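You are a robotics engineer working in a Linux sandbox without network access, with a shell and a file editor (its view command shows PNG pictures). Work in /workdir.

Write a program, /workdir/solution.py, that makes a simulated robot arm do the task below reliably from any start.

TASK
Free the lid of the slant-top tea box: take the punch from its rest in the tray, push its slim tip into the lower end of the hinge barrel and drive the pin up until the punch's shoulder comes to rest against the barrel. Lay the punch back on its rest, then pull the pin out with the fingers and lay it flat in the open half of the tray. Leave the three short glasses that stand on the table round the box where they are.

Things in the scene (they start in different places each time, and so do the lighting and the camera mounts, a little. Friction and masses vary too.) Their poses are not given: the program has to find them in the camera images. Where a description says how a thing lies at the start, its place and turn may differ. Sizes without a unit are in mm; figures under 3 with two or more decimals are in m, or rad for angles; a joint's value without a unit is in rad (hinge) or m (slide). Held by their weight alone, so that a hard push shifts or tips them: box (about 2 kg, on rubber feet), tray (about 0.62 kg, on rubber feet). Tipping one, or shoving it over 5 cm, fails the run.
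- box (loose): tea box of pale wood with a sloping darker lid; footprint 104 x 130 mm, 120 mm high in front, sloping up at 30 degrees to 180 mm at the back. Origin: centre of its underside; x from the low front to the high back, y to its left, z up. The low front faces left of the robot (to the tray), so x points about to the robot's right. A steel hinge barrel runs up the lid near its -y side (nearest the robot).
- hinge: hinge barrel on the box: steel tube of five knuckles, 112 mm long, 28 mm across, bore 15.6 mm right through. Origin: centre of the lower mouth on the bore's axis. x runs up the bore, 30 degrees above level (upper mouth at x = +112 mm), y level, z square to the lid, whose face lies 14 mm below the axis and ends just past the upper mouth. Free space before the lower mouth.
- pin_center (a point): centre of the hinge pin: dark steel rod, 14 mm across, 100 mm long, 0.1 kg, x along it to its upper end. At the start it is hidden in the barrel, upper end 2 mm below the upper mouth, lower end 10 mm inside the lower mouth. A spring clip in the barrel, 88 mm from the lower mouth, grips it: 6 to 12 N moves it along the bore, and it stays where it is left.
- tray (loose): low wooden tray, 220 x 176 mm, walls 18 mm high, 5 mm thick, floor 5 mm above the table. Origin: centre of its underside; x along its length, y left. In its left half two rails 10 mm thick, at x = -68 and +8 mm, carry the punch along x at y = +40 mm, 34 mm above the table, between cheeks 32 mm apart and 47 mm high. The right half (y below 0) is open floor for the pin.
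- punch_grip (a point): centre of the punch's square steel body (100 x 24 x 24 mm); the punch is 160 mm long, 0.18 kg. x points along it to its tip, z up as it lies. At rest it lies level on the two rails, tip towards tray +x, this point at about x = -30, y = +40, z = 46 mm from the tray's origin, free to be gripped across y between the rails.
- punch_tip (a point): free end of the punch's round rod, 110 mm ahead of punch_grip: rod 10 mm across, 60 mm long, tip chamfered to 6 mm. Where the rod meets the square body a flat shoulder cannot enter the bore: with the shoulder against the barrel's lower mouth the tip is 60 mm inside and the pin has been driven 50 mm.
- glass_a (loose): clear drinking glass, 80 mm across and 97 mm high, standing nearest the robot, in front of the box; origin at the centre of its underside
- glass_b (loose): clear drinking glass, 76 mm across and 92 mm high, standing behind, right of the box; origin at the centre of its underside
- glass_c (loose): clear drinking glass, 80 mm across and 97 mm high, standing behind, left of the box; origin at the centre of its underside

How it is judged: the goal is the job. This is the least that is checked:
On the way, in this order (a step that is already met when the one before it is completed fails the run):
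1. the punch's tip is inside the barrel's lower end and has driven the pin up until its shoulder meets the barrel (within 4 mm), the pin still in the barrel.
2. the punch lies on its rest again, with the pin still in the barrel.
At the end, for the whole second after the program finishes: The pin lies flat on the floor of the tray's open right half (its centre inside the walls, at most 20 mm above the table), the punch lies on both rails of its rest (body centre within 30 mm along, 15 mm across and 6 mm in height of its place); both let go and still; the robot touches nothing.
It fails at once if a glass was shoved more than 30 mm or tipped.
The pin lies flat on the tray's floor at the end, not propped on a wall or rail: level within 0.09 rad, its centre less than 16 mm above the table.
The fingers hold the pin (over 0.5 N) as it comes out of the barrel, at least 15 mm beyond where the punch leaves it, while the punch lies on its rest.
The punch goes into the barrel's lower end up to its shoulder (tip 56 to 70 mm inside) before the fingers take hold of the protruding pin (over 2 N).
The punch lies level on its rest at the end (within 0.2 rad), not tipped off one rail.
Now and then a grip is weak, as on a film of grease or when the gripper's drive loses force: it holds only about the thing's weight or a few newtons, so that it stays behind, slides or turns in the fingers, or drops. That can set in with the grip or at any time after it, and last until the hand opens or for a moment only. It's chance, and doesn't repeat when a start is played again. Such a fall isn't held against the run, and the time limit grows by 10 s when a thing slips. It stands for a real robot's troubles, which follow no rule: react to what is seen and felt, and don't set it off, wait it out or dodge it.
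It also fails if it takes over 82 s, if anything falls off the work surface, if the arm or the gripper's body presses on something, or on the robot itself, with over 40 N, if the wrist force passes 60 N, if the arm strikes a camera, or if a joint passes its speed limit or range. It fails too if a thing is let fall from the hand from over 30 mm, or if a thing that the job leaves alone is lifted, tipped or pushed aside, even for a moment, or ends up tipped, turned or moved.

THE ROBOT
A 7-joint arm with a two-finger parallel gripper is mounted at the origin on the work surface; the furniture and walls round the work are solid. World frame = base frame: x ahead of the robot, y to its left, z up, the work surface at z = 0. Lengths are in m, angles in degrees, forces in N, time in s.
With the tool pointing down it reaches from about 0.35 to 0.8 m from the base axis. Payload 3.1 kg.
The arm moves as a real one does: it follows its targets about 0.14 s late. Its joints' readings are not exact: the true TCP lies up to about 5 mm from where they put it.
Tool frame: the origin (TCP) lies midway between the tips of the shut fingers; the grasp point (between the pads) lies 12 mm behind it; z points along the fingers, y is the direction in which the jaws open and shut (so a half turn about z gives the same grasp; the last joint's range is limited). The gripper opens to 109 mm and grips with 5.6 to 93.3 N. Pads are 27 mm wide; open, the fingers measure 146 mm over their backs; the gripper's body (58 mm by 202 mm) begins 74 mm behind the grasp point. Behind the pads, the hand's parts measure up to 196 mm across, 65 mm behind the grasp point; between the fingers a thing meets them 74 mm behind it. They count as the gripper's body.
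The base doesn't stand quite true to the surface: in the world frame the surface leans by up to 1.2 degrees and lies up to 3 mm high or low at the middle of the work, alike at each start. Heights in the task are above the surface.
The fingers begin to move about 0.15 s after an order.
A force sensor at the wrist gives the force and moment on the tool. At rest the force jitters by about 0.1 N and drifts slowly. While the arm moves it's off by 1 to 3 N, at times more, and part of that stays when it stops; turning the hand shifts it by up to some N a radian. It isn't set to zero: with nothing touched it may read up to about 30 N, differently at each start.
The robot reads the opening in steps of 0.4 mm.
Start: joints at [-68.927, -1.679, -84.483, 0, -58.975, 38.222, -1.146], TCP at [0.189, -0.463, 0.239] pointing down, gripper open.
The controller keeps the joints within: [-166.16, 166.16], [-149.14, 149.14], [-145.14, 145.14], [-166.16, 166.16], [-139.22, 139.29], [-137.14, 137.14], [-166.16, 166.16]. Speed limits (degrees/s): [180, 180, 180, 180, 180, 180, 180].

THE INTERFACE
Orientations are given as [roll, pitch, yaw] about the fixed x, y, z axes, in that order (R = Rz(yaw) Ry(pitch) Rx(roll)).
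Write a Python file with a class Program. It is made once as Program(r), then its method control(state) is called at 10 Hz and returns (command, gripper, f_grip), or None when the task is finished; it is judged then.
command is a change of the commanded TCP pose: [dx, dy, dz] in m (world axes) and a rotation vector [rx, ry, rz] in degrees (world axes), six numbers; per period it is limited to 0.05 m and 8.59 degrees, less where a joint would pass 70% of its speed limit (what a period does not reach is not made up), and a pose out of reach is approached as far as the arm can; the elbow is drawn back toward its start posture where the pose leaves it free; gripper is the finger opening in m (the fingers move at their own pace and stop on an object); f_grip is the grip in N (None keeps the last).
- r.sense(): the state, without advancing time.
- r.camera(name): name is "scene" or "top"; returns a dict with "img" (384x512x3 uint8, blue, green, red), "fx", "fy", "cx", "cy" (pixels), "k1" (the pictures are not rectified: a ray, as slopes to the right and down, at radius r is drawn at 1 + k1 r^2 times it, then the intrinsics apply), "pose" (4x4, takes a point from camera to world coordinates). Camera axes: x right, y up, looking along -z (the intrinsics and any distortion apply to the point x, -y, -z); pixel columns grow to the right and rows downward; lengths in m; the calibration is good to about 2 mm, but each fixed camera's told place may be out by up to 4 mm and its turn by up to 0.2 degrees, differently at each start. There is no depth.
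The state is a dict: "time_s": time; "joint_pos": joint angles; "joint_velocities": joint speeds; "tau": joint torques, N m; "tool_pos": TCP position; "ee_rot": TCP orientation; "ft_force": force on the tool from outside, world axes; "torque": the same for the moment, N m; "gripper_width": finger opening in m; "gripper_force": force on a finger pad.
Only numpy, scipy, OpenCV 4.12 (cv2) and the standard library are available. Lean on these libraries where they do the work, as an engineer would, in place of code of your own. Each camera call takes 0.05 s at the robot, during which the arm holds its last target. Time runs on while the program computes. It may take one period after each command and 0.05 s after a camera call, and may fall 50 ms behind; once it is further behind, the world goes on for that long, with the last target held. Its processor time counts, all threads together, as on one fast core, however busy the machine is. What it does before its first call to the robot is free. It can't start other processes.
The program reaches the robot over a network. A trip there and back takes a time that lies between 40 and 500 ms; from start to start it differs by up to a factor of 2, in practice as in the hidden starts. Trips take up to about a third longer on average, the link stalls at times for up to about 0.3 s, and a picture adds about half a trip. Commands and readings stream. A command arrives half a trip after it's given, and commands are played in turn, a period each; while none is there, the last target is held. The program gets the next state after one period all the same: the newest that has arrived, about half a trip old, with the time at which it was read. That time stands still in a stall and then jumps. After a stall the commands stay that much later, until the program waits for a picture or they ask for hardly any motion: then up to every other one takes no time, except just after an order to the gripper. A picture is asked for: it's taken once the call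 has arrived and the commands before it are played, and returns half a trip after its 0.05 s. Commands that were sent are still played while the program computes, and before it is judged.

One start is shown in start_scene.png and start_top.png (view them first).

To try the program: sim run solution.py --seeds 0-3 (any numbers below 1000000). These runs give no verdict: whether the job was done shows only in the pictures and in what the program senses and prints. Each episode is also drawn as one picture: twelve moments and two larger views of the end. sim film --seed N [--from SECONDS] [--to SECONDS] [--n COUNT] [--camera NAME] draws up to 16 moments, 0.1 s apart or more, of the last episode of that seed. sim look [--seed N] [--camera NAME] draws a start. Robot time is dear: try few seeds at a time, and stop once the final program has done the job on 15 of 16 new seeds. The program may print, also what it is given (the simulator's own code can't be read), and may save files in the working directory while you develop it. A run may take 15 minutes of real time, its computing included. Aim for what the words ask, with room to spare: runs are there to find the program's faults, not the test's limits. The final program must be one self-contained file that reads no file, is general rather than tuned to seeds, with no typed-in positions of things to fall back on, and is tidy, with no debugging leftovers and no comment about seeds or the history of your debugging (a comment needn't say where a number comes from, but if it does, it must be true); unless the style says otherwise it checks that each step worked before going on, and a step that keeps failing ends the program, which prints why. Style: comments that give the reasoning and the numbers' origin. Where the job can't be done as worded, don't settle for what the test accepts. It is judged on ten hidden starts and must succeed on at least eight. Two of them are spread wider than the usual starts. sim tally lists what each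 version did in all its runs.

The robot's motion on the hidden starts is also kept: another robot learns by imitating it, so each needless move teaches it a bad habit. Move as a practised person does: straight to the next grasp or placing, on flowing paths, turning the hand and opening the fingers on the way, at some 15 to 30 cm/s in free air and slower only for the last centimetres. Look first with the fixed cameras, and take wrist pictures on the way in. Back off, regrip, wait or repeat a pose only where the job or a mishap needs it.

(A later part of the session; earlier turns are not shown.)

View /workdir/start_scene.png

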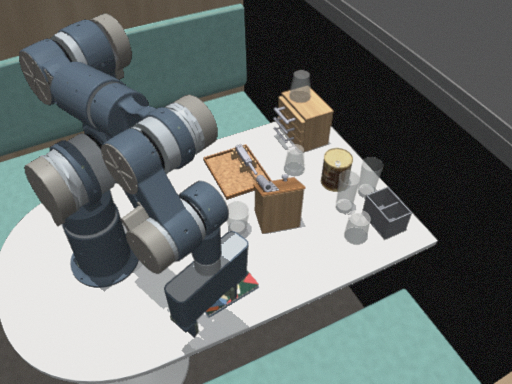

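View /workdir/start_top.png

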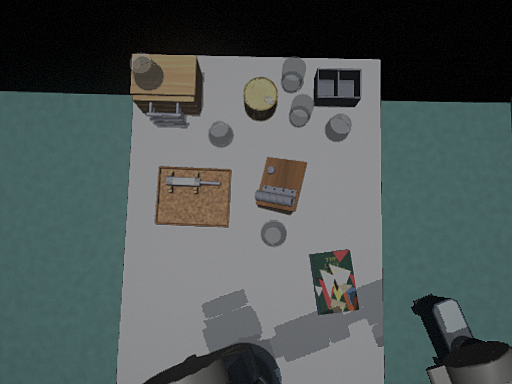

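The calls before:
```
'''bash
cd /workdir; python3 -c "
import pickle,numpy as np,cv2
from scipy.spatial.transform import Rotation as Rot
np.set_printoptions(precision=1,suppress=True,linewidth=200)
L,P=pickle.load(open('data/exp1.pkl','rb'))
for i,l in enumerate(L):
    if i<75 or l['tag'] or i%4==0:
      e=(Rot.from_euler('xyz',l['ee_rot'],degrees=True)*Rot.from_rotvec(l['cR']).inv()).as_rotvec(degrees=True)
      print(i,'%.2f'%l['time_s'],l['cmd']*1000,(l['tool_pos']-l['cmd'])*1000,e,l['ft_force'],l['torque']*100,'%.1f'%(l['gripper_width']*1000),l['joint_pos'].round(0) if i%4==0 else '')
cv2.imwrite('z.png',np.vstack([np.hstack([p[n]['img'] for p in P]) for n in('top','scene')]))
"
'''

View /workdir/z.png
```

```text
0 0.00 [ 189. -463.  239.] [ -1.7   7.  -10.2] [ 1.2  0.4 -0. ] [  3.3   6.4 -10.8] [ 21.9 -22.3  -6.7] 109.4 [-69.  -1. -85.   0. -59.  38.  -1.]
1 0.07 [ 189. -463.  239.] [ -1.8   7.2 -10.4] [ 1.2  0.4 -0. ] [  3.5   6.7 -11.1] [ 24.5 -22.8  -5.9] 109.4 
2 0.18 [ 189. -463.  239.] [ -1.8   7.2 -10.4] [ 1.2  0.4 -0. ] [  3.3   6.9 -10.8] [ 24.4 -21.6  -5.8] 109.4 
3 0.27 [ 189. -463.  239.] [ -1.8   7.1 -10.4] [ 1.2  0.4 -0. ] [  3.2   6.4 -11.1] [ 23.4 -21.2  -7.1] 109.1 
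4 0.38 [ 189. -463.  239.] [ -1.8   7.2 -10.5] [ 1.2  0.4 -0. ] [  3.    6.7 -10.7] [ 23.6 -21.8  -7.4] 109.1 [-69.  -1. -85.   0. -59.  38.  -1.]
5 0.47 [ 189.1 -462.8  239.1] [ -1.9   6.9 -10.4] [1.2 0.4 0. ] [  3.3   6.3 -11.4] [ 24.6 -21.6  -6.4] 109.1 
6 0.90 [ 190.  -461.4  239.4] [ -2.8   5.5 -10.8] [1.2 0.4 0.1] [  3.2   6.6 -11. ] [ 24.1 -21.4  -6.3] 109.1 
7 1.00 [ 192.3 -457.8  240.3] [ -5.1   2.  -11.7] [1.2 0.4 0.3] [  3.4   6.7 -11.3] [ 24.8 -21.5  -5.9] 109.1 
8 1.10 [ 196.3 -451.5  241.9] [ -8.8  -4.5 -12.2] [1.1 0.3 0.6] [  2.9   6.9 -12.2] [ 27.9 -18.   -6. ] 109.1 [-69.  -1. -85.   0. -59.  38.  -1.]
9 1.20 [ 202.4 -442.   244.3] [-12.4 -14.7 -10.1] [0.6 0.2 1. ] [  3.6   7.  -11.3] [ 23.2 -20.3  -6.3] 109.1 
10 1.29 [ 210.5 -429.1  247.5] [-17.7 -25.8  -9.3] [0.3 0.1 1.6] [  2.4   5.7 -11.2] [ 20.7 -17.   -6.1] 109.1 
11 1.39 [ 220.8 -413.   251.5] [-23.1 -36.1  -9.9] [0.  0.  2.1] [  2.8   6.5 -11.3] [ 21.3 -18.5  -5.6] 109.1 
12 1.50 [ 233.  -393.8  256.3] [-28.2 -43.9 -11.9] [0.1 0.  2.6] [  3.3   7.  -11.6] [ 24.7 -18.1  -5.6] 109.1 [-66.  -4. -86.   0. -60.  38.   3.]
13 1.60 [ 247.  -371.9  261.8] [-33.5 -52.4 -13.8] [0.  0.  3.1] [  3.1   7.  -11.2] [ 23.7 -17.9  -5.3] 109.1 
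14 1.69 [ 262.3 -347.8  267.9] [-39.1 -61.4 -15.8] [ 0.  -0.   3.7] [  3.2   5.7 -11.9] [ 21.9 -17.3  -6. ] 109.1 
15 1.80 [ 278.8 -321.9  274.4] [-41.8 -66.1 -16.6] [-0. -0.  4.] [  2.6   6.8 -11.7] [ 22.5 -19.7  -5.5] 109.1 
16 1.90 [ 295.8 -295.1  281.1] [-44.6 -70.7 -17.5] [-0.  -0.   4.3] [  4.1   6.  -11.3] [ 23.8 -20.6  -6. ] 109.1 [-57. -11. -90.   0. -64.  37.  17.]
17 2.00 [ 313.2 -267.9  287.9] [-46.  -73.9 -17.9] [-0.1 -0.1  4.4] [  3.8   6.  -10.8] [ 24.6 -20.6  -6.8] 109.1 
18 2.09 [ 330.2 -241.1  294.6] [-47.5 -77.5 -18.4] [-0.2 -0.2  4.7] [  4.    6.3 -11.3] [ 24.  -22.1  -6.6] 109.1 
19 2.20 [ 346.7 -215.2  301.1] [-45.4 -74.3 -17.4] [-0.2 -0.2  4.5] [  2.6   5.8 -10.9] [ 26.5 -22.6  -5.9] 109.1 
20 2.29 [ 362.  -191.1  307.2] [-45.3 -73.3 -17.8] [-0.2 -0.2  4.5] [  4.8   7.2 -10.8] [ 27.7 -21.9  -6.3] 109.1 [-41. -17. -91.   0. -67.  38.  39.]
21 2.40 [ 376.  -169.2  312.7] [-41.2 -66.2 -16.4] [-0.1 -0.2  4.1] [  4.2   6.3 -12. ] [ 26.8 -24.5  -6.6] 109.1 
22 2.49 [ 388.2 -150.   317.5] [-38.6 -62.1 -15.2] [-0.1 -0.2  3.9] [  3.4   6.4 -12. ] [ 25.3 -27.9  -6.8] 109.1 
23 2.60 [ 398.5 -133.9  321.5] [-32.7 -52.4 -12. ] [-0.1 -0.3  3.4] [  4.3   5.4 -10.9] [ 25.3 -29.   -6.8] 109.1 
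24 2.70 [ 406.6 -121.   324.7] [-28.3 -43.4 -10.3] [-0.1 -0.2  2.9] [  4.2   7.5 -12.1] [ 29.  -23.8  -7.5] 109.1 [-25. -16. -88.   0. -68.  41.  61.]
25 2.80 [ 412.7 -111.5  327.1] [-22.7 -34.4  -8.1] [-0.1 -0.2  2.4] [  5.5   6.6 -12.2] [ 27.5 -26.9  -7.5] 109.1 
26 2.89 [ 416.7 -105.2  328.7] [-17.8 -26.4  -6.3] [-0.  -0.2  1.9] [  4.7   5.6 -10.6] [ 28.5 -26.7  -8.4] 109.1 
27 2.99 [ 419.  -101.6  329.6] [-12.3 -17.5  -4.2] [-0.  -0.2  1.4] [  4.6   5.6 -11. ] [ 30.2 -26.8  -7.6] 109.1 
28 3.09 [ 419.9 -100.2  329.9] [-7.6 -9.8 -2.4] [-0.  -0.1  0.9] [  5.    7.7 -10.9] [ 28.3 -28.3  -7.2] 109.1 [-16. -14. -84.   0. -67.  43.  73.]
29 3.20 [ 420. -100.  330.] [-3.5 -3.8 -0.9] [-0.  -0.1  0.5] [  4.5   6.1 -11. ] [ 26.5 -27.8  -7. ] 109.1 
30 3.30 [420.1 -99.7 329.9] [-1.5 -1.4 -0.4] [ 0.  -0.1  0.2] [  4.8   6.3 -11.4] [ 25.8 -26.5  -6.9] 109.1 
31 3.39 [420.7 -98.  328.9] [-1.3 -2.2  0.5] [ 0. -0.  0.] [  4.6   6.3 -11. ] [ 26.9 -25.5  -6.6] 109.1 
32 3.49 [422.  -93.9 326.5] [-2.4 -6.3  2.9] [-0.  -0.  -0.1] [  4.4   6.2 -11.1] [ 23.6 -24.2  -7.2] 109.1 [-15. -13. -83.  -0. -66.  43.  75.]
33 3.60 [424.5 -86.5 322.4] [ -4.5 -13.    6.9] [-0.   0.  -0.1] [  4.1   6.  -11.7] [ 22.2 -23.4  -5. ] 109.1 
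34 3.70 [428.1 -75.7 316.2] [ -7.1 -21.4  12.5] [-0.  -0.  -0.1] [  4.2   5.6 -10.5] [ 21.1 -22.3  -7.3] 109.1 
35 3.80 [432.9 -61.3 308.1] [ -9.9 -30.6  17.5] [-0.  -0.1 -0.1] [  4.8   5.4 -10.6] [ 20.5 -25.6  -6.2] 109.1 
36 3.90 [438.8 -43.6 298. ] [-13.1 -39.9  22.4] [-0.  -0.  -0.1] [  4.7   5.1 -11.7] [ 19.9 -24.9  -6.7] 109.1 [-12. -12. -84.  -0. -66.  42.  78.]
37 4.00 [445.7 -23.  286.4] [-16.  -48.7  27.2] [-0.  -0.  -0.1] [  3.6   6.2 -11.1] [ 19.7 -24.4  -7. ] 109.1 
38 4.10 [453.3  -0.  273.3] [-18.5 -56.5  31.6] [-0.  -0.  -0.1] [  4.8   5.  -10.9] [ 19.  -23.   -6.3] 109.1 
39 4.20 [461.5  24.6 259.4] [-20.6 -62.8  35.2] [-0. -0. -0.] [  5.3   4.8 -10.1] [ 20.2 -25.4  -7.7] 109.1 
40 4.30 [470.  50. 245.] [-22.  -67.2  37.6] [-0.  0. -0.] [  4.9   5.3 -10.3] [ 20.1 -27.   -7.6] 109.1 [ -3. -10. -87.  -0. -64.  39.  87.]
41 4.40 [478.5  75.4 230.6] [-22.8 -69.4  38.8] [-0.  0.  0.] [  3.6   6.4 -10.8] [ 21.2 -25.4  -7.8] 109.1 
42 4.48 [486.7 100.  216.7] [-24.3 -73.5  41. ] [-0.  0.  0.] [  4.4   6.6 -11.9] [ 23.1 -23.2  -6.9] 109.1 
43 4.59 [494.3 123.  203.6] [-23.  -69.   38.2] [-0.   0.1  0.1] [  5.3   6.1 -12.1] [ 24.7 -25.5  -7.1] 109.1 
44 4.69 [501.2 143.6 192. ] [-22.4 -64.5  34.5] [-0.   0.2  0.1] [  3.8   4.8 -11. ] [ 27.  -25.3  -6.3] 109.1 [  8.  -4. -88.  -0. -60.  36.  98.]
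45 4.79 [507.1 161.3 181.9] [-21.  -58.   30.1] [-0.1  0.3  0.1] [  4.3   5.9 -11.8] [ 26.8 -25.4  -6.8] 109.1 
46 4.90 [511.9 175.7 173.8] [-17.8 -48.   24.2] [-0.1  0.3  0.1] [  5.3   5.7 -10.9] [ 27.8 -27.   -7. ] 109.1 
47 4.99 [515.5 186.5 167.6] [-15.7 -40.5  19.5] [-0.1  0.4  0.1] [  5.9   6.4 -11.2] [ 29.5 -27.1  -7.7] 109.1 
48 5.10 [518.  193.9 163.5] [-12.4 -29.4  12.7] [-0.1  0.4  0.2] [  3.6   6.8 -12.7] [ 29.5 -27.   -6.8] 109.1 [ 17.   5. -85.   0. -55.  35. 107.]
49 5.19 [519.3 198.  161.1] [ -9.9 -21.    7.6] [-0.1  0.4  0.2] [  4.2   5.5 -12.1] [ 32.2 -26.9  -7. ] 109.1 
50 5.29 [519.9 199.7 160.1] [ -6.3 -12.6   3.6] [-0.1  0.3  0.1] [  4.9   6.  -12. ] [ 29.8 -25.4  -7.4] 109.1 
51 5.39 [520. 200. 160.] [-2.7 -6.   1.6] [-0.   0.1  0. ] [  4.4   7.1 -11.8] [ 30.2 -28.4  -7.3] 109.1 
52 5.49 [520. 200. 160.] [-0.7 -2.2  0.3] [-0.  0. -0.] [  4.7   6.2 -11.1] [ 28.1 -27.2  -7. ] 109.1 [ 20.  10. -83.   0. -52.  35. 110.]
53 5.59 [520. 200. 160.] [ 0.1 -0.7 -0.2] [ 0. -0. -0.] [  4.2   6.5 -11.3] [ 27.6 -25.   -6. ] 109.1 
54 5.69 [520. 200. 160.] [ 0.4 -0.4 -0. ] [ 0.  -0.1 -0.1] [  4.5   6.1 -11.2] [ 24.  -24.4  -6.2] 109.1 
55 5.79 [520. 200. 160.] [ 0.5 -0.3  0. ] [ 0.  -0.1 -0.1] [  4.7   5.8 -11. ] [ 25.7 -25.1  -7.1] 109.1 
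56 5.89 [520. 200. 160.] [ 0.3 -0.2 -0.1] [ 0.  -0.  -0.1] [  4.4   6.  -11.1] [ 25.  -25.4  -6.7] 109.1 [ 20.  10. -82.  -0. -52.  35. 110.]
57 5.99 [520. 200. 160.] [ 0.2 -0.1 -0.3] [ 0. -0. -0.] [  4.7   6.4 -11.4] [ 24.1 -25.1  -6.8] 109.1 
58 6.10 [520. 200. 160.] [ 0.2  0.  -0.4] [-0. -0. -0.] [  4.6   6.4 -11.1] [ 25.  -25.4  -6.8] 109.1 
59 6.20 [520. 200. 160.] [ 0.2  0.1 -0.4] [-0. -0. -0.] [  4.6   6.2 -11.2] [ 24.6 -25.7  -7.1] 109.1 
60 6.30 [520. 200. 160.] [ 0.2  0.1 -0.5] [-0. -0. -0.] [  4.5   6.1 -11.3] [ 25.  -24.8  -6.9] 109.1 [ 20.  10. -82.  -0. -52.  35. 110.]
61 6.39 [520. 200. 160.] [ 0.2  0.1 -0.5] [-0. -0. -0.] [  4.6   6.  -11.2] [ 24.2 -26.3  -7. ] 109.1 
62 6.50 [520.1 199.8 160. ] [ 0.1  0.3 -0.5] [ 0.1 -0.   0. ] [  4.7   6.3 -11.3] [ 25.8 -25.8  -7. ] 109.1 
63 6.85 [520.6 198.5 160. ] [-0.4  1.6 -0.5] [ 0.6 -0.1  0.2] [  4.8   6.1 -11.2] [ 25.  -25.8  -7.9] 109.1 
64 6.94 [521.7 195.4 160. ] [-1.5  4.8 -0.5] [ 1.7 -0.2  0.5] [  4.7   6.1 -11.3] [ 24.3 -26.1  -6.3] 109.1 [ 20.  10. -82.  -0. -52.  35. 110.]
65 7.04 [523.7 190.3 160. ] [-3.4  9.4 -0.4] [ 3.4 -0.3  1. ] [  4.5   6.2 -11.1] [ 27.4 -23.3  -7.2] 96.5 
66 7.15 [526.3 183.2 160. ] [-5.2 13.8 -0.3] [ 5.2 -0.5  1.6] [  4.7   6.7 -10.7] [ 30.9 -25.7  -6. ] 75.6 
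67 7.25 [529.5 174.6 160. ] [-7.2 18.4 -0.3] [ 7.  -0.6  2.2] [  4.2   6.5 -12. ] [ 34.2 -24.8  -5.7] 55.4 
68 7.35 [533.1 165.  160. ] [-8.4 22.6 -0.4] [ 8.5 -0.7  2.7] [  5.3   6.3 -10.7] [ 41.3 -27.2  -4.7] 35.3 [ 22.  12. -80.  -4. -52.  38. 114.]
69 7.44 [536.9 155.  160. ] [-9.7 26.  -0.5] [ 9.7 -0.8  3.1] [  4.    7.1 -11.8] [ 49.1 -28.3  -4.8] 16.9 
70 7.54 [540.5 145.4 160. ] [-10.   27.3  -0.7] [10.1 -0.8  3.3] [  4.9   6.8 -11.9] [ 60.8 -29.3  -3.7] 2.5 
71 7.64 [543.7 136.8 160. ] [-9.5 26.7 -1.1] [ 9.7 -0.8  3.2] [  4.4   5.6 -12.1] [ 69.9 -32.1  -2.6] 0.4 
72 7.73 [546.3 129.7 160. ] [-8.8 25.2 -1.6] [ 9.  -0.7  3. ] [  4.4   6.7 -11.8] [ 82.9 -33.8  -2.2] 0.4 [ 27.  21. -72. -14. -52.  45. 122.]
73 7.84 [548.3 124.6 160. ] [-7.  20.5 -2.3] [ 7.2 -0.5  2.4] [  5.3   5.9 -12. ] [ 92.2 -35.3  -2.1] 0.4 
74 7.95 [549.4 121.5 160. ] [-5.  15.1 -3. ] [ 5.1 -0.3  1.8] [  4.7   5.7 -12.1] [102.5 -38.7  -0.4] 0.4 
76 8.15 [550. 120. 160.] [-1.9  5.5 -3.6] [1.6 0.1 0.6] [  4.3   4.9 -13. ] [115.7 -43.4   0.4] 0.4 [ 30.  30. -65. -22. -51.  52. 128.]
80 8.54 [550. 120. 160.] [ 0.3  0.2 -0.1] [ 0.1 -0.1 -0. ] [  5.1   5.2 -12.7] [119.4 -42.4   2.2] 0.4 [ 30.  31. -64. -23. -51.  53. 128.]
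84 8.95 [550. 120. 160.] [ 0.3  0.3 -0.2] [ 0. -0. -0.] [  4.7   5.3 -12.7] [119.9 -42.6   1. ] 0.4 [ 30.  31. -64. -23. -51.  53. 128.]
88 9.63 [550.  117.7 162.7] [ 0.1  2.4 -3.2] [-0. -0. -0.] [  5.1   5.2 -12.7] [119.2 -44.1   2.5] 0.4 [ 30.  31. -64. -23. -51.  53. 128.]
92 10.04 [550.   81.9 204.4] [ -0.2  29.6 -35. ] [-0.   0.1  0.1] [  4.8   6.2 -13.6] [125.4 -41.9   0.5] 38.9 [ 30.  30. -65. -23. -51.  54. 127.]
96 10.44 [550.   25.2 270.6] [  0.6  39.6 -45.8] [ 0.  -0.1 -0. ] [  4.7   6.7 -12.4] [120.4 -44.9   2.9] 40.0 [ 26.  24. -65. -25. -53.  54. 122.]
100 10.85 [550.    0.3 299.6] [  0.2  12.7 -14.8] [ 0.  -0.1 -0.1] [  4.6   4.  -12.9] [112.2 -42.7   2.7] 40.0 [ 22.  20. -64. -27. -55.  56. 116.]
104 11.25 [548.8 -11.6 297.1] [ 0.9 12.1  1.4] [-0.   0.1  0. ] [  4.8   5.2 -13. ] [120.  -42.4   0.8] 40.0 [ 21.  19. -63. -27. -55.  57. 114.]
108 11.64 [541.2 -87.5 278.1] [ 6.2 59.8 14.3] [0. 0. 0.] [  5.1   5.2 -11. ] [124.8 -43.8   1.2] 40.0 [ 19.  17. -66. -28. -56.  54. 112.]
112 12.04 [ 532.4 -175.6  256.1] [ 5.3 58.9 15.1] [-0.   0.  -0.2] [  4.8   4.7 -13.2] [117.3 -44.4   1.5] 40.0 [ 11.  12. -74. -29. -56.  48. 107.]
116 12.45 [ 530. -200.  250.] [-0.3  9.8  2.6] [-0.   0.  -0.2] [  4.    4.6 -12.2] [113.8 -42.6   1.5] 40.0 [  4.  11. -78. -29. -55.  43. 102.]
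120 12.84 [ 530. -200.  250.] [ 0.4  1.  -0.3] [ 0.  -0.   0.1] [  5.1   5.3 -12.6] [120.5 -43.8   2.6] 40.0 [  3.  10. -79. -29. -55.  42. 101.]
124 13.24 [ 530. -200.  250.] [ 0.3  0.3 -0.4] [ 0. -0.  0.] [  5.1   5.2 -12.6] [119.  -43.3   1.7] 40.0 [  3.  10. -79. -29. -55.  42. 101.]
128 13.88 [ 529.9 -200.5  248.2] [0.4 0.7 1.4] [-0.3 -0.  -0.1] [  5.1   5.1 -12.9] [118.5 -42.3   0.4] 40.0 [  3.  10. -79. -29. -55.  42. 101.]
132 14.28 [ 528.4 -209.8  214.9] [ 1.2  7.8 26.7] [-3.8  0.4 -1.2] [  5.2   5.4 -12.3] [115.9 -43.    2.3] 1.1 [  2.  10. -79. -28. -55.  41. 100.]
136 14.69 [ 525.  -230.   142.5] [ 2.3 14.5 51.9] [-7.3  0.7 -2.3] [  5.    5.5 -12.1] [ 96.5 -39.3   0.1] 0.4 [ -5.   9. -83. -22. -53.  36.  93.]
140 15.08 [ 521.6 -250.2   70.1] [ 1.5 12.9 50.3] [-7.   0.7 -2.3] [  4.    6.9 -11.7] [ 62.9 -30.6  -2.5] 0.4 [-16.  12. -86. -12. -50.  30.  80.]
144 15.49 [ 520.1 -259.5   36.8] [-2.4  4.  16.9] [-2.6  0.5 -1.1] [  4.1   5.7 -11.3] [ 31.8 -26.1  -5.9] 0.4 [-25.  18. -86.  -3. -46.  29.  67.]
148 15.88 [ 520. -260.   35.] [-0.  -0.2  0.2] [-0.1 -0.  -0.1] [  4.8   6.1 -11.5] [ 23.6 -25.3  -7.7] 0.4 [-27.  21. -85.  -0. -45.  29.  63.]
152 16.28 [ 520. -260.   35.] [ 0.5  0.2 -0.2] [-0.  -0.1  0. ] [  4.3   6.3 -11.4] [ 23.2 -24.8  -6.9] 0.4 [-28.  21. -85.  -0. -45.  29.  62.]
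153 16.39 [ 520. -260.   34.] [0.4 0.1 0.6] [-0. -0. -0.] [  4.4   6.2 -11. ] [ 23.8 -25.2  -6.2] 0.4 
154 16.48 [ 520. -260.   33.] [0.4 0.  1.6] [-0. -0. -0.] [  4.6   6.1 -11.1] [ 23.8 -24.1  -7.3] 0.4 
155 16.58 [ 520. -260.   32.] [ 0.4 -0.   2.6] [-0. -0. -0.] [  4.5   6.3 -11. ] [ 23.4 -25.5  -7.2] 0.4 
156 16.68 [ 520. -260.   31.] [0.2 0.  3.2] [-0. -0. -0.] [  4.3   6.4 -11.1] [ 22.6 -26.2  -7.2] 0.4 [-28.  21. -85.  -0. -45.  29.  62.]
157 16.79 [ 520. -260.   30.] [-0.2  0.2  3.3] [ 0.   0.1 -0. ] [  4.4   6.1 -11.6] [ 24.  -24.9  -6.3] 0.4 
158 16.88 [ 520. -260.   29.] [ 0.3 -0.   3.6] [-0.  0. -0.] [  5.1   6.  -11. ] [ 22.  -26.2  -6.8] 0.4 
159 16.98 [ 520. -260.   28.] [ 0.5 -0.1  3.6] [-0. -0. -0.] [  4.5   6.  -11.1] [ 22.7 -26.1  -6.7] 0.4 
160 17.09 [ 520. -260.   27.] [0.1 0.1 3.1] [ 0.  0. -0.] [  4.6   6.1 -10.6] [ 25.2 -24.7  -7.2] 0.4 [-28.  21. -85.  -0. -45.  28.  62.]
161 17.18 [ 520. -260.   26.] [0.1 0.1 3.1] [ 0.  0. -0.] [  4.4   6.2 -11.1] [ 23.4 -25.6  -7.3] 0.4 
162 17.28 [ 520. -260.   25.] [0.1 0.1 3.1] [-0.  0. -0.] [  4.6   6.3 -11. ] [ 23.5 -26.   -7.5] 0.4 
163 17.39 [ 520. -260.   24.] [0.1 0.1 3. ] [ 0.  0. -0.] [  4.8   5.9 -11.1] [ 22.8 -25.2  -6.5] 0.4 
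164 17.49 [ 520. -260.   23.] [0.1 0.1 3. ] [-0.  0. -0.] [  4.6   6.  -11.4] [ 22.5 -25.4  -6.3] 0.4 [-28.  21. -86.  -0. -45.  28.  62.]
165 17.59 [ 520. -260.   22.] [0.1 0.1 3. ] [-0.  0. -0.] [  4.6   6.4 -11.4] [ 23.4 -26.1  -6.3] 0.4 
166 17.68 [ 520. -260.   21.] [0.1 0.1 3. ] [-0.  0. -0.] [  4.1   6.4 -11.3] [ 24.2 -25.2  -6.6] 0.4 
167 17.78 [ 520. -260.   20.] [0.1 0.1 3. ] [-0.  0. -0.] [  4.4   6.2 -11.2] [ 23.  -25.1  -7.6] 0.4 
168 17.88 [ 520. -260.   19.] [0.1 0.1 3. ] [-0.  0. -0.] [  4.5   6.4 -11.3] [ 23.2 -25.2  -7.3] 0.4 [-28.  22. -86.  -0. -45.  28.  62.]
169 17.99 [ 520. -260.   18.] [0.1 0.1 2.9] [-0.  0. -0.] [  4.5   6.4 -11.1] [ 23.7 -25.4  -8.1] 0.4 
170 18.08 [ 520. -260.   17.] [0.1 0.1 3. ] [ 0. -0. -0.] [  4.8   6.3 -11.3] [ 22.6 -25.1  -6.5] 0.4 
171 18.19 [ 520. -260.   16.] [0.1 0.2 2.9] [ 0. -0. -0.] [  4.4   5.9 -11.2] [ 23.4 -26.   -7.1] 0.4 
172 18.29 [ 520. -260.   15.] [0.1 0.2 2.9] [ 0. -0. -0.] [  4.8   6.1 -11.1] [ 23.9 -25.8  -7.1] 0.4 [-28.  22. -86.   0. -45.  28.  62.]
173 18.38 [ 520. -260.   14.] [0.1 0.2 3.1] [ 0. -0. -0.] [  4.6   6.3 -10.8] [ 23.1 -25.6  -6.5] 0.4 
174 18.48 [ 520. -260.   13.] [0.1 0.2 3. ] [ 0. -0. -0.] [  4.6   5.9 -11.3] [ 23.8 -25.4  -7.2] 0.4 
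175 18.59 [ 520. -260.   12.] [0.1 0.2 2.9] [ 0. -0. -0.] [  4.4   6.3 -10.7] [ 23.4 -25.3  -6.4] 0.4 
176 18.69 [ 520. -260.   11.] [0.1 0.2 2.9] [ 0. -0. -0.] [  4.4   6.2 -11.2] [ 22.9 -24.9  -6.9] 0.4 [-28.  22. -86.   0. -44.  27.  62.]
177 18.79 [ 520. -260.   10.] [0.1 0.2 2.9] [ 0. -0. -0.] [  4.7   6.2 -11. ] [ 23.  -26.1  -6.6] 0.4 
178 18.88 [ 520. -260.    9.] [0.1 0.2 3. ] [ 0. -0. -0.] [  4.8   6.3 -11. ] [ 22.9 -24.9  -6.9] 0.4 
179 18.98 [ 520. -260.    8.] [0.1 0.2 3.1] [ 0. -0. -0.] [  4.4   5.9 -11.3] [ 23.1 -25.2  -6.7] 0.4 
180 19.09 [ 520. -260.    7.] [0.1 0.2 2.9] [ 0. -0. -0.] [  4.5   5.8 -11.4] [ 23.7 -24.7  -7. ] 0.4 [-28.  23. -86.   0. -44.  27.  62.]
181 19.18 [ 520. -260.    6.] [0.1 0.2 3. ] [ 0. -0. -0.] [  4.3   6.  -10.8] [ 23.1 -25.1  -6.1] 0.4 
< truncated lines 125-131 >
... 19.89 [ 520. -260.   -1.] [0.1 0.2 2.9] [ 0. -0. -0.] [  4.4   6.1 -11.1] [ 23.3 -24.9  -7.1] 0.4 [-28.  23. -86.   0. -44.  27.  62.]
189 19.99 [ 520. -260.   -2.] [0.1 0.2 2.9] [ 0. -0. -0.] [  4.9   6.2 -11. ] [ 25.  -25.9  -6.2] 0.4 
190 20.09 [ 520. -260.   -3.] [0.1 0.2 2.9] [ 0. -0. -0.] [  4.8   6.2 -11.2] [ 24.3 -25.   -7.3] 0.4 
191 20.19 [ 520. -260.   -4.] [0.1 0.2 2.9] [ 0. -0. -0.] [  4.7   6.2 -10.9] [ 23.7 -24.2  -5.9] 0.4 
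192 20.29 [ 520. -260.   -5.] [0.1 0.2 2.9] [ 0. -0. -0.] [  4.6   6.1 -11.1] [ 24.  -25.9  -6.7] 0.4 [-28.  24. -86.   0. -44.  26.  62.]
193 20.39 [ 520. -260.   -5.] [ 0.5 -0.1  2.6] [-0. -0. -0.] [3.5 5.4 1.3] [14.8  1.  -7.9] 0.4 
194 20.48 [ 520. -260.   -5.] [ 0.5 -0.1  2.6] [-0. -0. -0.] [1.8 6.8 1.3] [44.3 26.1 -4.3] 0.4 
195 20.59 [ 520. -260.   -5.] [ 0.5 -0.1  2.6] [ 0.  0. -0.] [0.7 7.4 9.7] [60.4 51.1 -3.5] 0.4 
196 20.69 [ 520. -260.   -5.] [ 0.5 -0.1  2.6] [ 0.  0. -0.] [ 0.3  7.8 10.5] [68.8 58.8 -3.5] 0.4 [-28.  24. -86.   0. -44.  26.  62.]
197 20.78 [ 520. -260.   -5.] [ 0.5 -0.1  2.6] [ 0.  0. -0.] [-0.   7.8 10.3] [69.9 59.1 -3.4] 0.4 
200 21.09 [ 520.  -260.    11.5] [  0.5  -0.1 -14. ] [ 0.  0. -0.] [ 0.   8.  10.5] [72.3 63.2 -3.1] 0.4 [-28.  24. -86.   0. -44.  26.  62.]
204 21.49 [ 520.  -260.   119.7] [  -2.1    1.3 -100.5] [ 0.2  0.3 -0. ] [  3.8   6.1 -13.1] [ 23.6 -27.7  -7.8] 0.4 [-28.  22. -86.   0. -45.  28.  62.]
208 21.88 [ 520.  -260.   245.3] [   1.6   -0.5 -109.9] [-0.1 -0.2 -0. ] [  4.9   5.6 -11. ] [ 23.8 -25.   -8. ] 0.4 [-28.  15. -80.   0. -50.  35.  62.]
212 22.15 [ 520. -260.  280.] [  2.2  -0.9 -54. ] [-0.2 -0.4 -0. ] [  4.7   6.3 -11.2] [ 24.3 -24.8  -7.4] 0.4 [-28.  12. -72.   0. -53.  42.  62.]
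216 22.68 [ 514.9 -247.   279. ] [  4.8 -12.6  -0.1] [ 0.  0. -0.] [  4.8   6.  -11. ] [ 22.8 -26.6  -6.8] 0.4 [-28.  12. -67.   0. -54.  48.  62.]
220 23.08 [ 489.5 -181.9  274.3] [ 25.3 -66.2   3.8] [ 0.   0.1 -0.1] [  4.2   5.6 -10.8] [ 16.  -28.9  -6.3] 0.4 [-27.  10. -68.  -0. -55.  47.  63.]
224 23.48 [446.  -70.4 266.1] [  45.1 -114.8    8.9] [-0.  -0.1 -0.1] [  5.    5.6 -11.2] [ 18.5 -27.4  -6.8] 0.4 [-22.   2. -77.  -0. -58.  43.  68.]
228 23.88 [400.1  47.1 257.5] [  48.9 -122.7   10.9] [-0.1 -0.2 -0.1] [  4.9   5.9 -11.3] [ 23.4 -23.6  -7. ] 0.4 [-11. -10. -88.  -0. -63.  38.  79.]
232 24.06 [369.3 126.3 251.7] [  59.2 -148.5   13.2] [-0.  -0.3 -0. ] [  3.9   7.  -12.4] [ 25.2 -23.7  -6.8] 0.4 [ -4. -14. -92.  -0. -66.  36.  86.]
236 24.69 [360.1 149.8 250. ] [ 13.5 -32.4   4.6] [ 0.1 -0.4  0.1] [  4.    6.9 -11.4] [ 27.8 -23.8  -6.6] 0.4 [ 16. -21. -98.  -0. -68.  34. 106.]
240 25.08 [359.4 152.9 237.5] [ 1.7 -4.7 13.4] [ 0.  -0.2  0. ] [  4.5   6.6 -11.8] [ 27.1 -23.5  -6.4] 0.4 [ 21. -21. -98.  -0. -69.  34. 111.]
244 25.48 [355.6 171.9 155.9] [  4.6 -20.7  87.2] [-0.  -0.1 -0.1] [  5.1   6.3 -10.7] [ 24.9 -24.9  -7. ] 0.4 [ 21. -20. -99.  -0. -68.  33. 111.]
248 25.78 [351.2 193.9  61.2] [  6.8 -31.4 134.9] [-0. -0. -0.] [  4.6   6.9 -10.8] [ 24.3 -25.7  -6.8] 0.4 [  23.  -20. -104.   -0.  -66.   29.  113.]
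252 26.29 [350. 200.  35.] [ 0.5 -9.2 36.4] [-0.1  0.2  0. ] [  4.3   6.6 -12.1] [ 26.1 -24.1  -6.9] 0.4 [  27.  -13. -114.    0.  -59.   20.  117.]
256 26.69 [350. 200.  35.] [0.4 0.  0.8] [ 0. -0. -0.] [  4.5   6.5 -11.4] [ 24.7 -25.5  -6.5] 0.4 [  28.   -9. -116.    0.  -56.   17.  118.]
259 26.92 [350. 200.  34.] [0.9 0.5 1.4] [ 0.1 -0.1 -0. ] [  4.6   6.2 -11.2] [ 24.4 -24.8  -6.6] 0.4 
260 26.92 [350. 200.  33.] [0.9 0.5 2.4] [ 0.1 -0.1 -0. ] [  4.6   6.2 -11.2] [ 24.4 -24.8  -6.6] 0.4 [  28.   -9. -116.    0.  -56.   17.  118.]
261 27.18 [350. 200.  32.] [0.3 0.2 2.7] [ 0. -0. -0.] [  4.7   6.1 -11.2] [ 25.4 -25.7  -7.7] 0.4 
262 27.29 [350. 200.  31.] [0.3 0.3 3.5] [ 0. -0. -0.] [  4.8   6.3 -11.2] [ 26.5 -24.9  -7.3] 0.4 
263 27.39 [350. 200.  30.] [0.2 0.2 3.5] [ 0. -0. -0.] [  4.6   6.3 -11.5] [ 26.  -25.1  -7.8] 0.4 
264 27.48 [350. 200.  29.] [-0.   0.1  3.5] [-0.  0. -0.] [  4.4   6.3 -10.8] [ 25.9 -23.9  -6.2] 0.4 [  28.   -9. -116.    0.  -56.   17.  118.]
265 27.59 [350. 200.  28.] [0.  0.1 3.4] [-0.  0. -0.] [  4.6   6.6 -10.9] [ 24.6 -25.6  -7.3] 0.4 
266 27.69 [350. 200.  27.] [0.  0.1 3.4] [ 0.  0. -0.] [  4.7   6.2 -11.4] [ 26.  -25.   -6.3] 0.4 
267 27.78 [350. 200.  26.] [0.  0.1 3.5] [ 0.  0. -0.] [  4.5   6.5 -11. ] [ 25.6 -24.   -6. ] 0.4 
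268 27.89 [350. 200.  25.] [0.1 0.2 3.4] [ 0.  0. -0.] [  4.6   6.1 -11.1] [ 26.2 -24.1  -7.6] 0.4 [  28.   -9. -116.    0.  -56.   17.  118.]
269 27.98 [350. 200.  24.] [0.1 0.2 3.5] [ 0.  0. -0.] [  4.3   6.  -11.2] [ 24.6 -24.8  -6.2] 0.4 
270 28.08 [350. 200.  23.] [0.1 0.2 3.5] [ 0.  0. -0.] [  5.    6.2 -11.1] [ 24.7 -25.5  -6.6] 0.4 
271 28.19 [350. 200.  22.] [0.1 0.2 3.4] [ 0.  0. -0.] [  4.3   6.1 -11. ] [ 25.1 -25.2  -7.1] 0.4 
272 28.27 [350. 200.  21.] [0.1 0.2 3.6] [ 0.  0. -0.] [  4.4   6.2 -11.3] [ 24.4 -24.5  -6.5] 0.4 [  28.   -8. -116.    0.  -55.   16.  118.]
273 28.39 [350. 200.  20.] [0.1 0.2 3.4] [ 0.  0. -0.] [  4.6   6.2 -11.1] [ 26.  -25.3  -7.3] 0.4 
274 28.42 [350. 200.  19.] [0.1 0.1 4.2] [ 0.  0. -0.] [  4.2   6.3 -10.7] [ 25.4 -25.   -7.3] 0.4 
275 28.42 [350. 200.  18.] [0.1 0.1 5.2] [ 0.  0. -0.] [  4.2   6.3 -10.7] [ 25.4 -25.   -7.3] 0.4 
276 28.69 [350. 200.  17.] [0.1 0.2 3.4] [ 0.  0. -0.] [  4.6   6.3 -11.1] [ 25.7 -25.9  -7.5] 0.4 [  28.   -8. -117.    0.  -55.   16.  118.]
277 28.79 [350. 200.  16.] [-0.1  0.1  3.6] [-0.  0. -0.] [  4.5   6.2 -11. ] [ 25.  -24.3  -7.2] 0.4 
278 28.88 [350. 200.  15.] [0.2 0.2 3.9] [ 0. -0. -0.] [  4.4   6.  -11. ] [ 25.4 -25.3  -4.9] 0.4 
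279 28.99 [350. 200.  14.] [0.1 0.2 3.9] [ 0. -0. -0.] [  4.9   6.1 -10.9] [ 26.4 -24.   -5.6] 0.4 
280 29.08 [350. 200.  13.] [0.  0.1 3.9] [ 0.  0. -0.] [  4.5   6.3 -11. ] [ 25.1 -25.   -6.5] 0.4 [  28.   -7. -117.    0.  -55.   16.  118.]
281 29.19 [350. 200.  12.] [0.1 0.2 3.8] [ 0.  0. -0.] [  4.4   5.8 -11. ] [ 24.3 -25.8  -5.9] 0.4 
282 29.28 [350. 200.  11.] [0.1 0.1 3.9] [ 0.  0. -0.] [  4.4   5.9 -11.3] [ 25.5 -25.7  -6.2] 0.4 
283 29.39 [350. 200.  10.] [0.1 0.1 3.9] [ 0.  0. -0.] [  4.4   6.4 -11.4] [ 25.2 -23.6  -6.6] 0.4 
284 29.48 [350. 200.   9.] [0.1 0.2 3.9] [ 0. -0. -0.] [  4.8   6.3 -11.1] [ 25.1 -25.5  -5.9] 0.4 [  28.   -7. -117.    0.  -54.   16.  118.]
285 29.58 [350. 200.   8.] [0.1 0.2 3.9] [ 0.  0. -0.] [  4.3   6.5 -11.2] [ 25.1 -24.7  -6.9] 0.4 
286 29.68 [350. 200.   7.] [0.1 0.1 4. ] [ 0.  0. -0.] [  4.4   6.2 -11.4] [ 25.  -25.3  -7.6] 0.4 
287 29.79 [350. 200.   6.] [0.1 0.1 3.9] [ 0.  0. -0.] [  4.4   6.6 -11.4] [ 26.7 -24.9  -7.2] 0.4 
288 29.88 [350. 200.   5.] [0.1 0.2 3.9] [ 0. -0. -0.] [  4.7   6.2 -11.3] [ 26.4 -24.1  -7.3] 0.4 [  28.   -7. -117.    0.  -54.   16.  118.]
289 29.99 [350. 200.   4.] [0.1 0.1 3.9] [ 0. -0. -0.] [  4.6   6.7 -11.4] [ 26.1 -24.4  -6.5] 0.4 
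290 30.09 [350. 200.   3.] [0.1 0.2 3.9] [ 0. -0. -0.] [  4.7   6.  -11.1] [ 25.4 -25.4  -6.2] 0.4 
291 30.15 [350. 200.   2.] [0.1 0.1 4.3] [ 0. -0. -0.] [  4.3   6.  -10.9] [ 25.7 -24.8  -5.6] 0.4 
292 30.15 [350. 200.   1.] [0.1 0.1 5.3] [ 0. -0. -0.] [  4.3   6.  -10.9] [ 25.7 -24.8  -5.6] 0.4 [  28.   -6. -117.    0.  -54.   15.  118.]
293 30.39 [350. 200.  -0.] [0.1 0.1 3.9] [ 0. -0. -0.] [  4.9   6.2 -11.3] [ 25.4 -25.   -6.3] 0.4 
294 30.48 [350. 200.  -1.] [0.1 0.2 3.9] [ 0. -0. -0.] [  4.7   6.2 -11.1] [ 25.5 -25.7  -6.4] 0.4 
295 30.59 [350. 200.  -2.] [0.1 0.2 3.9] [ 0. -0. -0.] [  4.9   6.2 -11.2] [ 25.4 -24.6  -6.9] 0.4 
296 30.69 [350. 200.  -3.] [0.1 0.1 3.9] [ 0.  0. -0.] [  4.5   6.2 -11. ] [ 25.7 -25.8  -6.8] 0.4 [  28.   -6. -118.    0.  -53.   15.  118.]
297 30.77 [350. 200.  -4.] [0.1 0.2 4. ] [ 0. -0. -0.] [  4.6   6.6 -11.1] [ 24.7 -24.2  -7.8] 0.4 
298 30.88 [350. 200.  -5.] [0.1 0.1 3.9] [ 0.  0. -0.] [  4.5   6.2 -10.8] [ 25.3 -25.   -6.2] 0.4 
299 30.99 [350. 200.  -6.] [0.1 0.1 3.9] [ 0.  0. -0.] [  4.6   6.2 -10.7] [ 25.6 -25.1  -6.4] 0.4 
300 31.08 [350. 200.  -6.] [0.2 0.2 3.6] [-0.  0. -0.] [2.9 4.7 2.4] [-0.3 -5.5 -8.3] 0.4 [  28.   -5. -118.   -0.  -53.   15.  118.]
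301 31.19 [350. 200.  -6.] [0.2 0.2 3.6] [-0.   0.1 -0. ] [0.6 4.2 7.3] [-10.7  52.2  -6.5] 0.4 
302 31.29 [350. 200.  -6.] [0.2 0.2 3.5] [-0.1  0.1 -0. ] [-1.5  3.2 20.4] [-34.1  79.7  -7.8] 0.4 
303 31.39 [350. 200.  -6.] [0.2 0.2 3.5] [-0.1  0.1 -0. ] [-3.4  2.3 28.8] [-52.2 116.   -8.7] 0.4 
304 31.48 [350. 200.  -6.] [0.2 0.2 3.5] [-0.1  0.1 -0. ] [-3.7  2.2 31.4] [-58.5 126.3  -9. ] 0.4 [  28.   -5. -117.   -0.  -53.   15.  118.]
308 31.82 [360.5 200.   26.7] [-10.3   0.2 -29.3] [-0.1  0.1 -0. ] [-3.8  2.  31.6] [-59.7 129.3  -9.6] 0.4 [  28.   -5. -117.   -0.  -53.   15.  118.]
312 32.28 [389.5 200.  117.3] [-27.7   0.1 -84.5] [-0.1  0.1  0. ] [  4.6   6.  -13. ] [ 25.3 -22.   -7. ] 0.4 [  28.   -7. -114.    0.  -55.   18.  118.]
316 32.68 [400. 200. 150.] [ -7.2   1.2 -27.8] [ 0.1 -0.2 -0. ] [  4.9   6.7 -10. ] [ 24.7 -26.6  -6.4] 0.4 [  26.   -9. -105.    0.  -58.   25.  116.]
320 33.08 [423.  191.1 150. ] [-23.5   8.8  -1.3] [-0.   0.1 -0. ] [  4.5   6.3 -11.2] [ 24.8 -23.   -7.6] 0.4 [  25.   -9. -101.    0.  -59.   28.  115.]
324 33.49 [515.7 155.5 150. ] [-85.2  33.   -0.5] [-0.   0.1  0. ] [  4.1   7.7 -10.9] [ 28.1 -20.8  -6.9] 0.4 [ 22.  -5. -98.   0. -58.  29. 112.]
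328 33.88 [619.6 115.5 150. ] [-95.6  36.5  -2. ] [-0.   0.2 -0.1] [  5.5   5.1 -10.7] [ 25.5 -25.   -6.6] 0.4 [ 15.   8. -85.   0. -52.  34. 105.]
332 34.28 [659.5 100.2 150. ] [-36.6  12.3  -5.5] [-0.1  0.4 -0.2] [  4.7   5.9 -11.1] [ 22.6 -31.4  -6.4] 0.4 [  9.  24. -69.   0. -46.  42. 100.]
336 34.68 [660.   97.9 139.1] [-2.4  1.9  7. ] [-0.   0.3 -0.1] [  4.7   5.9 -11.1] [ 23.9 -28.5  -6.8] 0.4 [  8.  29. -62.   0. -44.  45.  98.]
340 35.08 [660.   86.9  81.4] [ 1.6 12.  61.4] [ 0.  -0.3  0. ] [  5.5   5.6 -10. ] [ 26.3 -26.8  -7.5] 0.4 [  8.  29. -63.  -0. -43.  44.  98.]
344 35.48 [660.   80.1  45.5] [-0.5  7.5 38.8] [-0.   0.1 -0. ] [  3.9   5.4 -10.7] [ 24.  -26.3  -7.5] 0.4 [  7.  31. -67.  -0. -42.  40.  97.]
348 35.88 [660.  80.  45.] [-0.2  0.3  1.2] [-0.   0.1 -0. ] [  4.4   5.9 -11.5] [ 22.6 -26.5  -7.5] 0.4 [  6.  34. -68.  -0. -41.  38.  96.]
352 36.28 [660.  80.  44.] [0.9 0.3 1. ] [ 0.  -0.1 -0. ] [  4.6   6.1 -11.1] [ 25.6 -26.4  -7.2] 0.4 [  6.  34. -68.  -0. -41.  37.  96.]
353 36.38 [660.  80.  43.] [0.4 0.3 1.7] [-0. -0. -0.] [  4.6   6.2 -10.9] [ 25.  -24.8  -6.2] 0.4 
354 36.49 [660.  80.  42.] [0.2 0.  2.4] [-0. -0. -0.] [  4.3   6.  -11.1] [ 24.5 -24.8  -6.7] 0.4 
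355 36.59 [660.  80.  41.] [0.4 0.1 2.8] [-0. -0. -0.] [  4.7   6.5 -10.9] [ 24.6 -25.6  -6.2] 0.4 
356 36.68 [660.  80.  40.] [0.3 0.  2.9] [-0. -0. -0.] [  4.5   6.1 -11.3] [ 24.3 -25.4  -6.3] 0.4 [  6.  34. -68.  -0. -41.  37.  96.]
357 36.79 [660.  80.  39.] [0.3 0.  2.9] [-0. -0. -0.] [  4.7   6.4 -11.1] [ 24.9 -25.3  -6.1] 0.4 
358 36.89 [660.  80.  38.] [-0.   0.   2.8] [-0.  0. -0.] [  4.6   6.2 -11.1] [ 25.3 -25.4  -7. ] 0.4 
359 36.98 [660.  80.  37.] [-0.3 -0.   2.7] [-0.  0. -0.] [  4.9   6.5 -10.9] [ 25.  -25.2  -6.7] 0.4 
360 37.09 [660.  80.  36.] [-0.4 -0.   2.6] [-0.   0.1 -0. ] [  4.6   6.1 -11. ] [ 25.9 -24.7  -8. ] 0.4 [  6.  34. -69.  -0. -41.  37.  96.]
361 37.19 [660.  80.  35.] [-0.2 -0.   2.7] [-0.  0. -0.] [  4.9   6.  -11. ] [ 23.9 -26.8  -6.8] 0.4 
362 37.28 [660.  80.  34.] [-0.   0.   2.8] [-0.  0. -0.] [  4.7   6.1 -11.3] [ 24.  -25.2  -7.6] 0.4 
363 37.39 [660.  80.  33.] [-0.   0.   2.7] [-0.  0. -0.] [  4.6   5.8 -11.2] [ 25.1 -24.5  -7.7] 0.4 
364 37.49 [660.  80.  32.] [0.  0.  2.7] [-0.  0. -0.] [  4.5   5.7 -11.3] [ 25.1 -26.5  -7.1] 0.4 [  6.  34. -69.  -0. -41.  37.  96.]
365 37.59 [660.  80.  31.] [0.1 0.  2.7] [-0.  0. -0.] [  4.8   6.  -11.1] [ 25.6 -26.2  -7.3] 0.4 
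366 37.68 [660.  80.  30.] [0.1 0.  2.8] [-0.  0. -0.] [  4.5   6.1 -11.1] [ 24.8 -24.8  -6.4] 0.4 
367 37.79 [660.  80.  29.] [0.1 0.  2.7] [-0.  0. -0.] [  4.4   6.1 -10.8] [ 24.1 -24.8  -6.6] 0.4 
368 37.89 [660.  80.  28.] [0.1 0.  2.7] [-0. -0. -0.] [  4.7   6.2 -10.7] [ 24.1 -25.   -6.8] 0.4 [  6.  35. -69.  -0. -40.  36.  96.]
369 37.99 [660.  80.  27.] [0.1 0.  2.7] [-0. -0. -0.] [  4.8   6.3 -11.2] [ 24.9 -26.   -7. ] 0.4 
370 38.08 [660.  80.  26.] [0.1 0.  2.8] [-0. -0. -0.] [  4.5   6.2 -10.8] [ 25.  -24.8  -6.1] 0.4 
371 38.19 [660.  80.  25.] [0.1 0.  2.7] [-0. -0. -0.] [  4.7   5.9 -10.9] [ 24.8 -25.9  -6.3] 0.4 
372 38.29 [660.  80.  24.] [0.1 0.  2.7] [-0. -0. -0.] [  4.7   6.5 -11.2] [ 25.  -25.6  -6.6] 0.4 [  6.  35. -69.  -0. -40.  36.  96.]
373 38.38 [660.  80.  23.] [0.1 0.1 2.8] [ 0. -0. -0.] [  4.9   5.9 -10.8] [ 25.3 -24.8  -6.7] 0.4 
374 38.49 [660.  80.  22.] [0.1 0.1 2.7] [ 0.  0. -0.] [  4.6   6.3 -10.9] [ 24.5 -25.1  -7.9] 0.4 
375 38.59 [660.  80.  21.] [0.1 0.1 2.7] [ 0. -0. -0.] [  4.8   6.1 -11.1] [ 24.1 -25.1  -8. ] 0.4 
376 38.68 [660.  80.  20.] [0.1 0.1 2.8] [ 0.  0. -0.] [  4.9   6.2 -11.2] [ 24.9 -25.8  -5.9] 0.4 [  6.  35. -69.   0. -40.  36.  96.]
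377 38.79 [660.  80.  19.] [0.1 0.1 2.7] [ 0. -0. -0.] [  4.9   6.  -11. ] [ 24.  -25.8  -6.2] 0.4 
378 38.81 [660.  80.  18.] [0.1 0.1 3.5] [ 0.  0. -0.] [  4.6   6.3 -11.1] [ 24.9 -25.   -7. ] 0.4 
379 38.98 [660.  80.  17.] [0.1 0.1 2.8] [ 0. -0. -0.] [  4.9   6.6 -11. ] [ 25.9 -26.1  -7.3] 0.4 
380 39.08 [660.  80.  16.] [0.1 0.1 2.8] [ 0. -0. -0.] [  4.6   6.5 -11.1] [ 26.4 -24.6  -7. ] 0.4 [  6.  35. -69.   0. -40.  35.  96.]
381 39.18 [660.  80.  15.] [0.1 0.1 2.8] [ 0. -0. -0.] [  4.2   6.5 -11. ] [ 25.4 -25.6  -7.4] 0.4 
382 39.29 [660.  80.  14.] [0.1 0.1 2.7] [ 0. -0. -0.] [  4.5   6.2 -11.2] [ 25.3 -25.6  -7.3] 0.4 
383 39.38 [660.  80.  13.] [0.1 0.1 2.8] [ 0. -0. -0.] [  4.7   6.3 -11. ] [ 25.2 -25.9  -7.2] 0.4 
384 39.49 [660.  80.  12.] [0.1 0.1 2.7] [ 0.  0. -0.] [  4.4   6.2 -11.2] [ 24.5 -24.8  -6.5] 0.4 [  6.  36. -69.   0. -40.  35.  96.]
385 39.58 [660.  80.  11.] [0.1 0.1 2.8] [ 0. -0. -0.] [  4.4   6.3 -11. ] [ 26.3 -25.6  -7.8] 0.4 
386 39.68 [660.  80.  10.] [0.6 0.2 3.2] [ 0.  -0.1 -0. ] [ 4.4  6.2 -8.9] [ 23.  -35.3  -7.5] 0.4 
387 39.78 [660.  80.  10.] [1.4 0.3 3. ] [ 0.  -0.2  0. ] [ 2.8  6.2 -4.9] [ 37.7 -63.   -1.6] 0.4 
388 39.89 [660.  80.  10.] [2.4 0.5 2.8] [ 0.  -0.3 -0. ] [ 2.4  6.5 -1.5] [ 42.1 -80.2  -2.7] 0.4 [  6.  36. -69.   0. -40.  35.  96.]
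389 39.98 [660.  80.  10.] [3.3 0.5 2.6] [ 0.  -0.4 -0. ] [1.9 6.1 1.3] [  36.9 -101.1   -4.7] 0.4 
390 40.09 [660.  80.  10.] [3.4 0.5 2.5] [ 0.  -0.4 -0. ] [1.5 6.1 1.8] [ 36.4 -98.7  -5.5] 0.4 
391 40.19 [660.  80.  10.] [3.4 0.5 2.5] [ 0.  -0.4 -0. ] [1.7 5.9 2.3] [ 36.2 -96.6  -6. ] 0.4 
392 40.27 [660.   80.   10.7] [3.4 0.5 1.8] [ 0.  -0.4 -0. ] [1.5 5.9 2.2] [ 37.2 -95.8  -5. ] 0.4 [  6.  36. -69.   0. -40.  35.  96.]
396 40.68 [660.   80.   58.5] [  2.1   0.2 -45.7] [ 0.  -0.3 -0. ] [ 7.2  5.5 -9.9] [ 29.1 -65.7  -5. ] 0.4 [  6.  36. -69.   0. -40.  35.  96.]
400 41.08 [660.   80.  135.5] [  1.4   0.2 -60. ] [ 0.  -0.2 -0. ] [  4.4   5.7 -10.4] [ 22.7 -25.8  -7. ] 0.4 [  6.  32. -67.   0. -42.  39.  96.]
```

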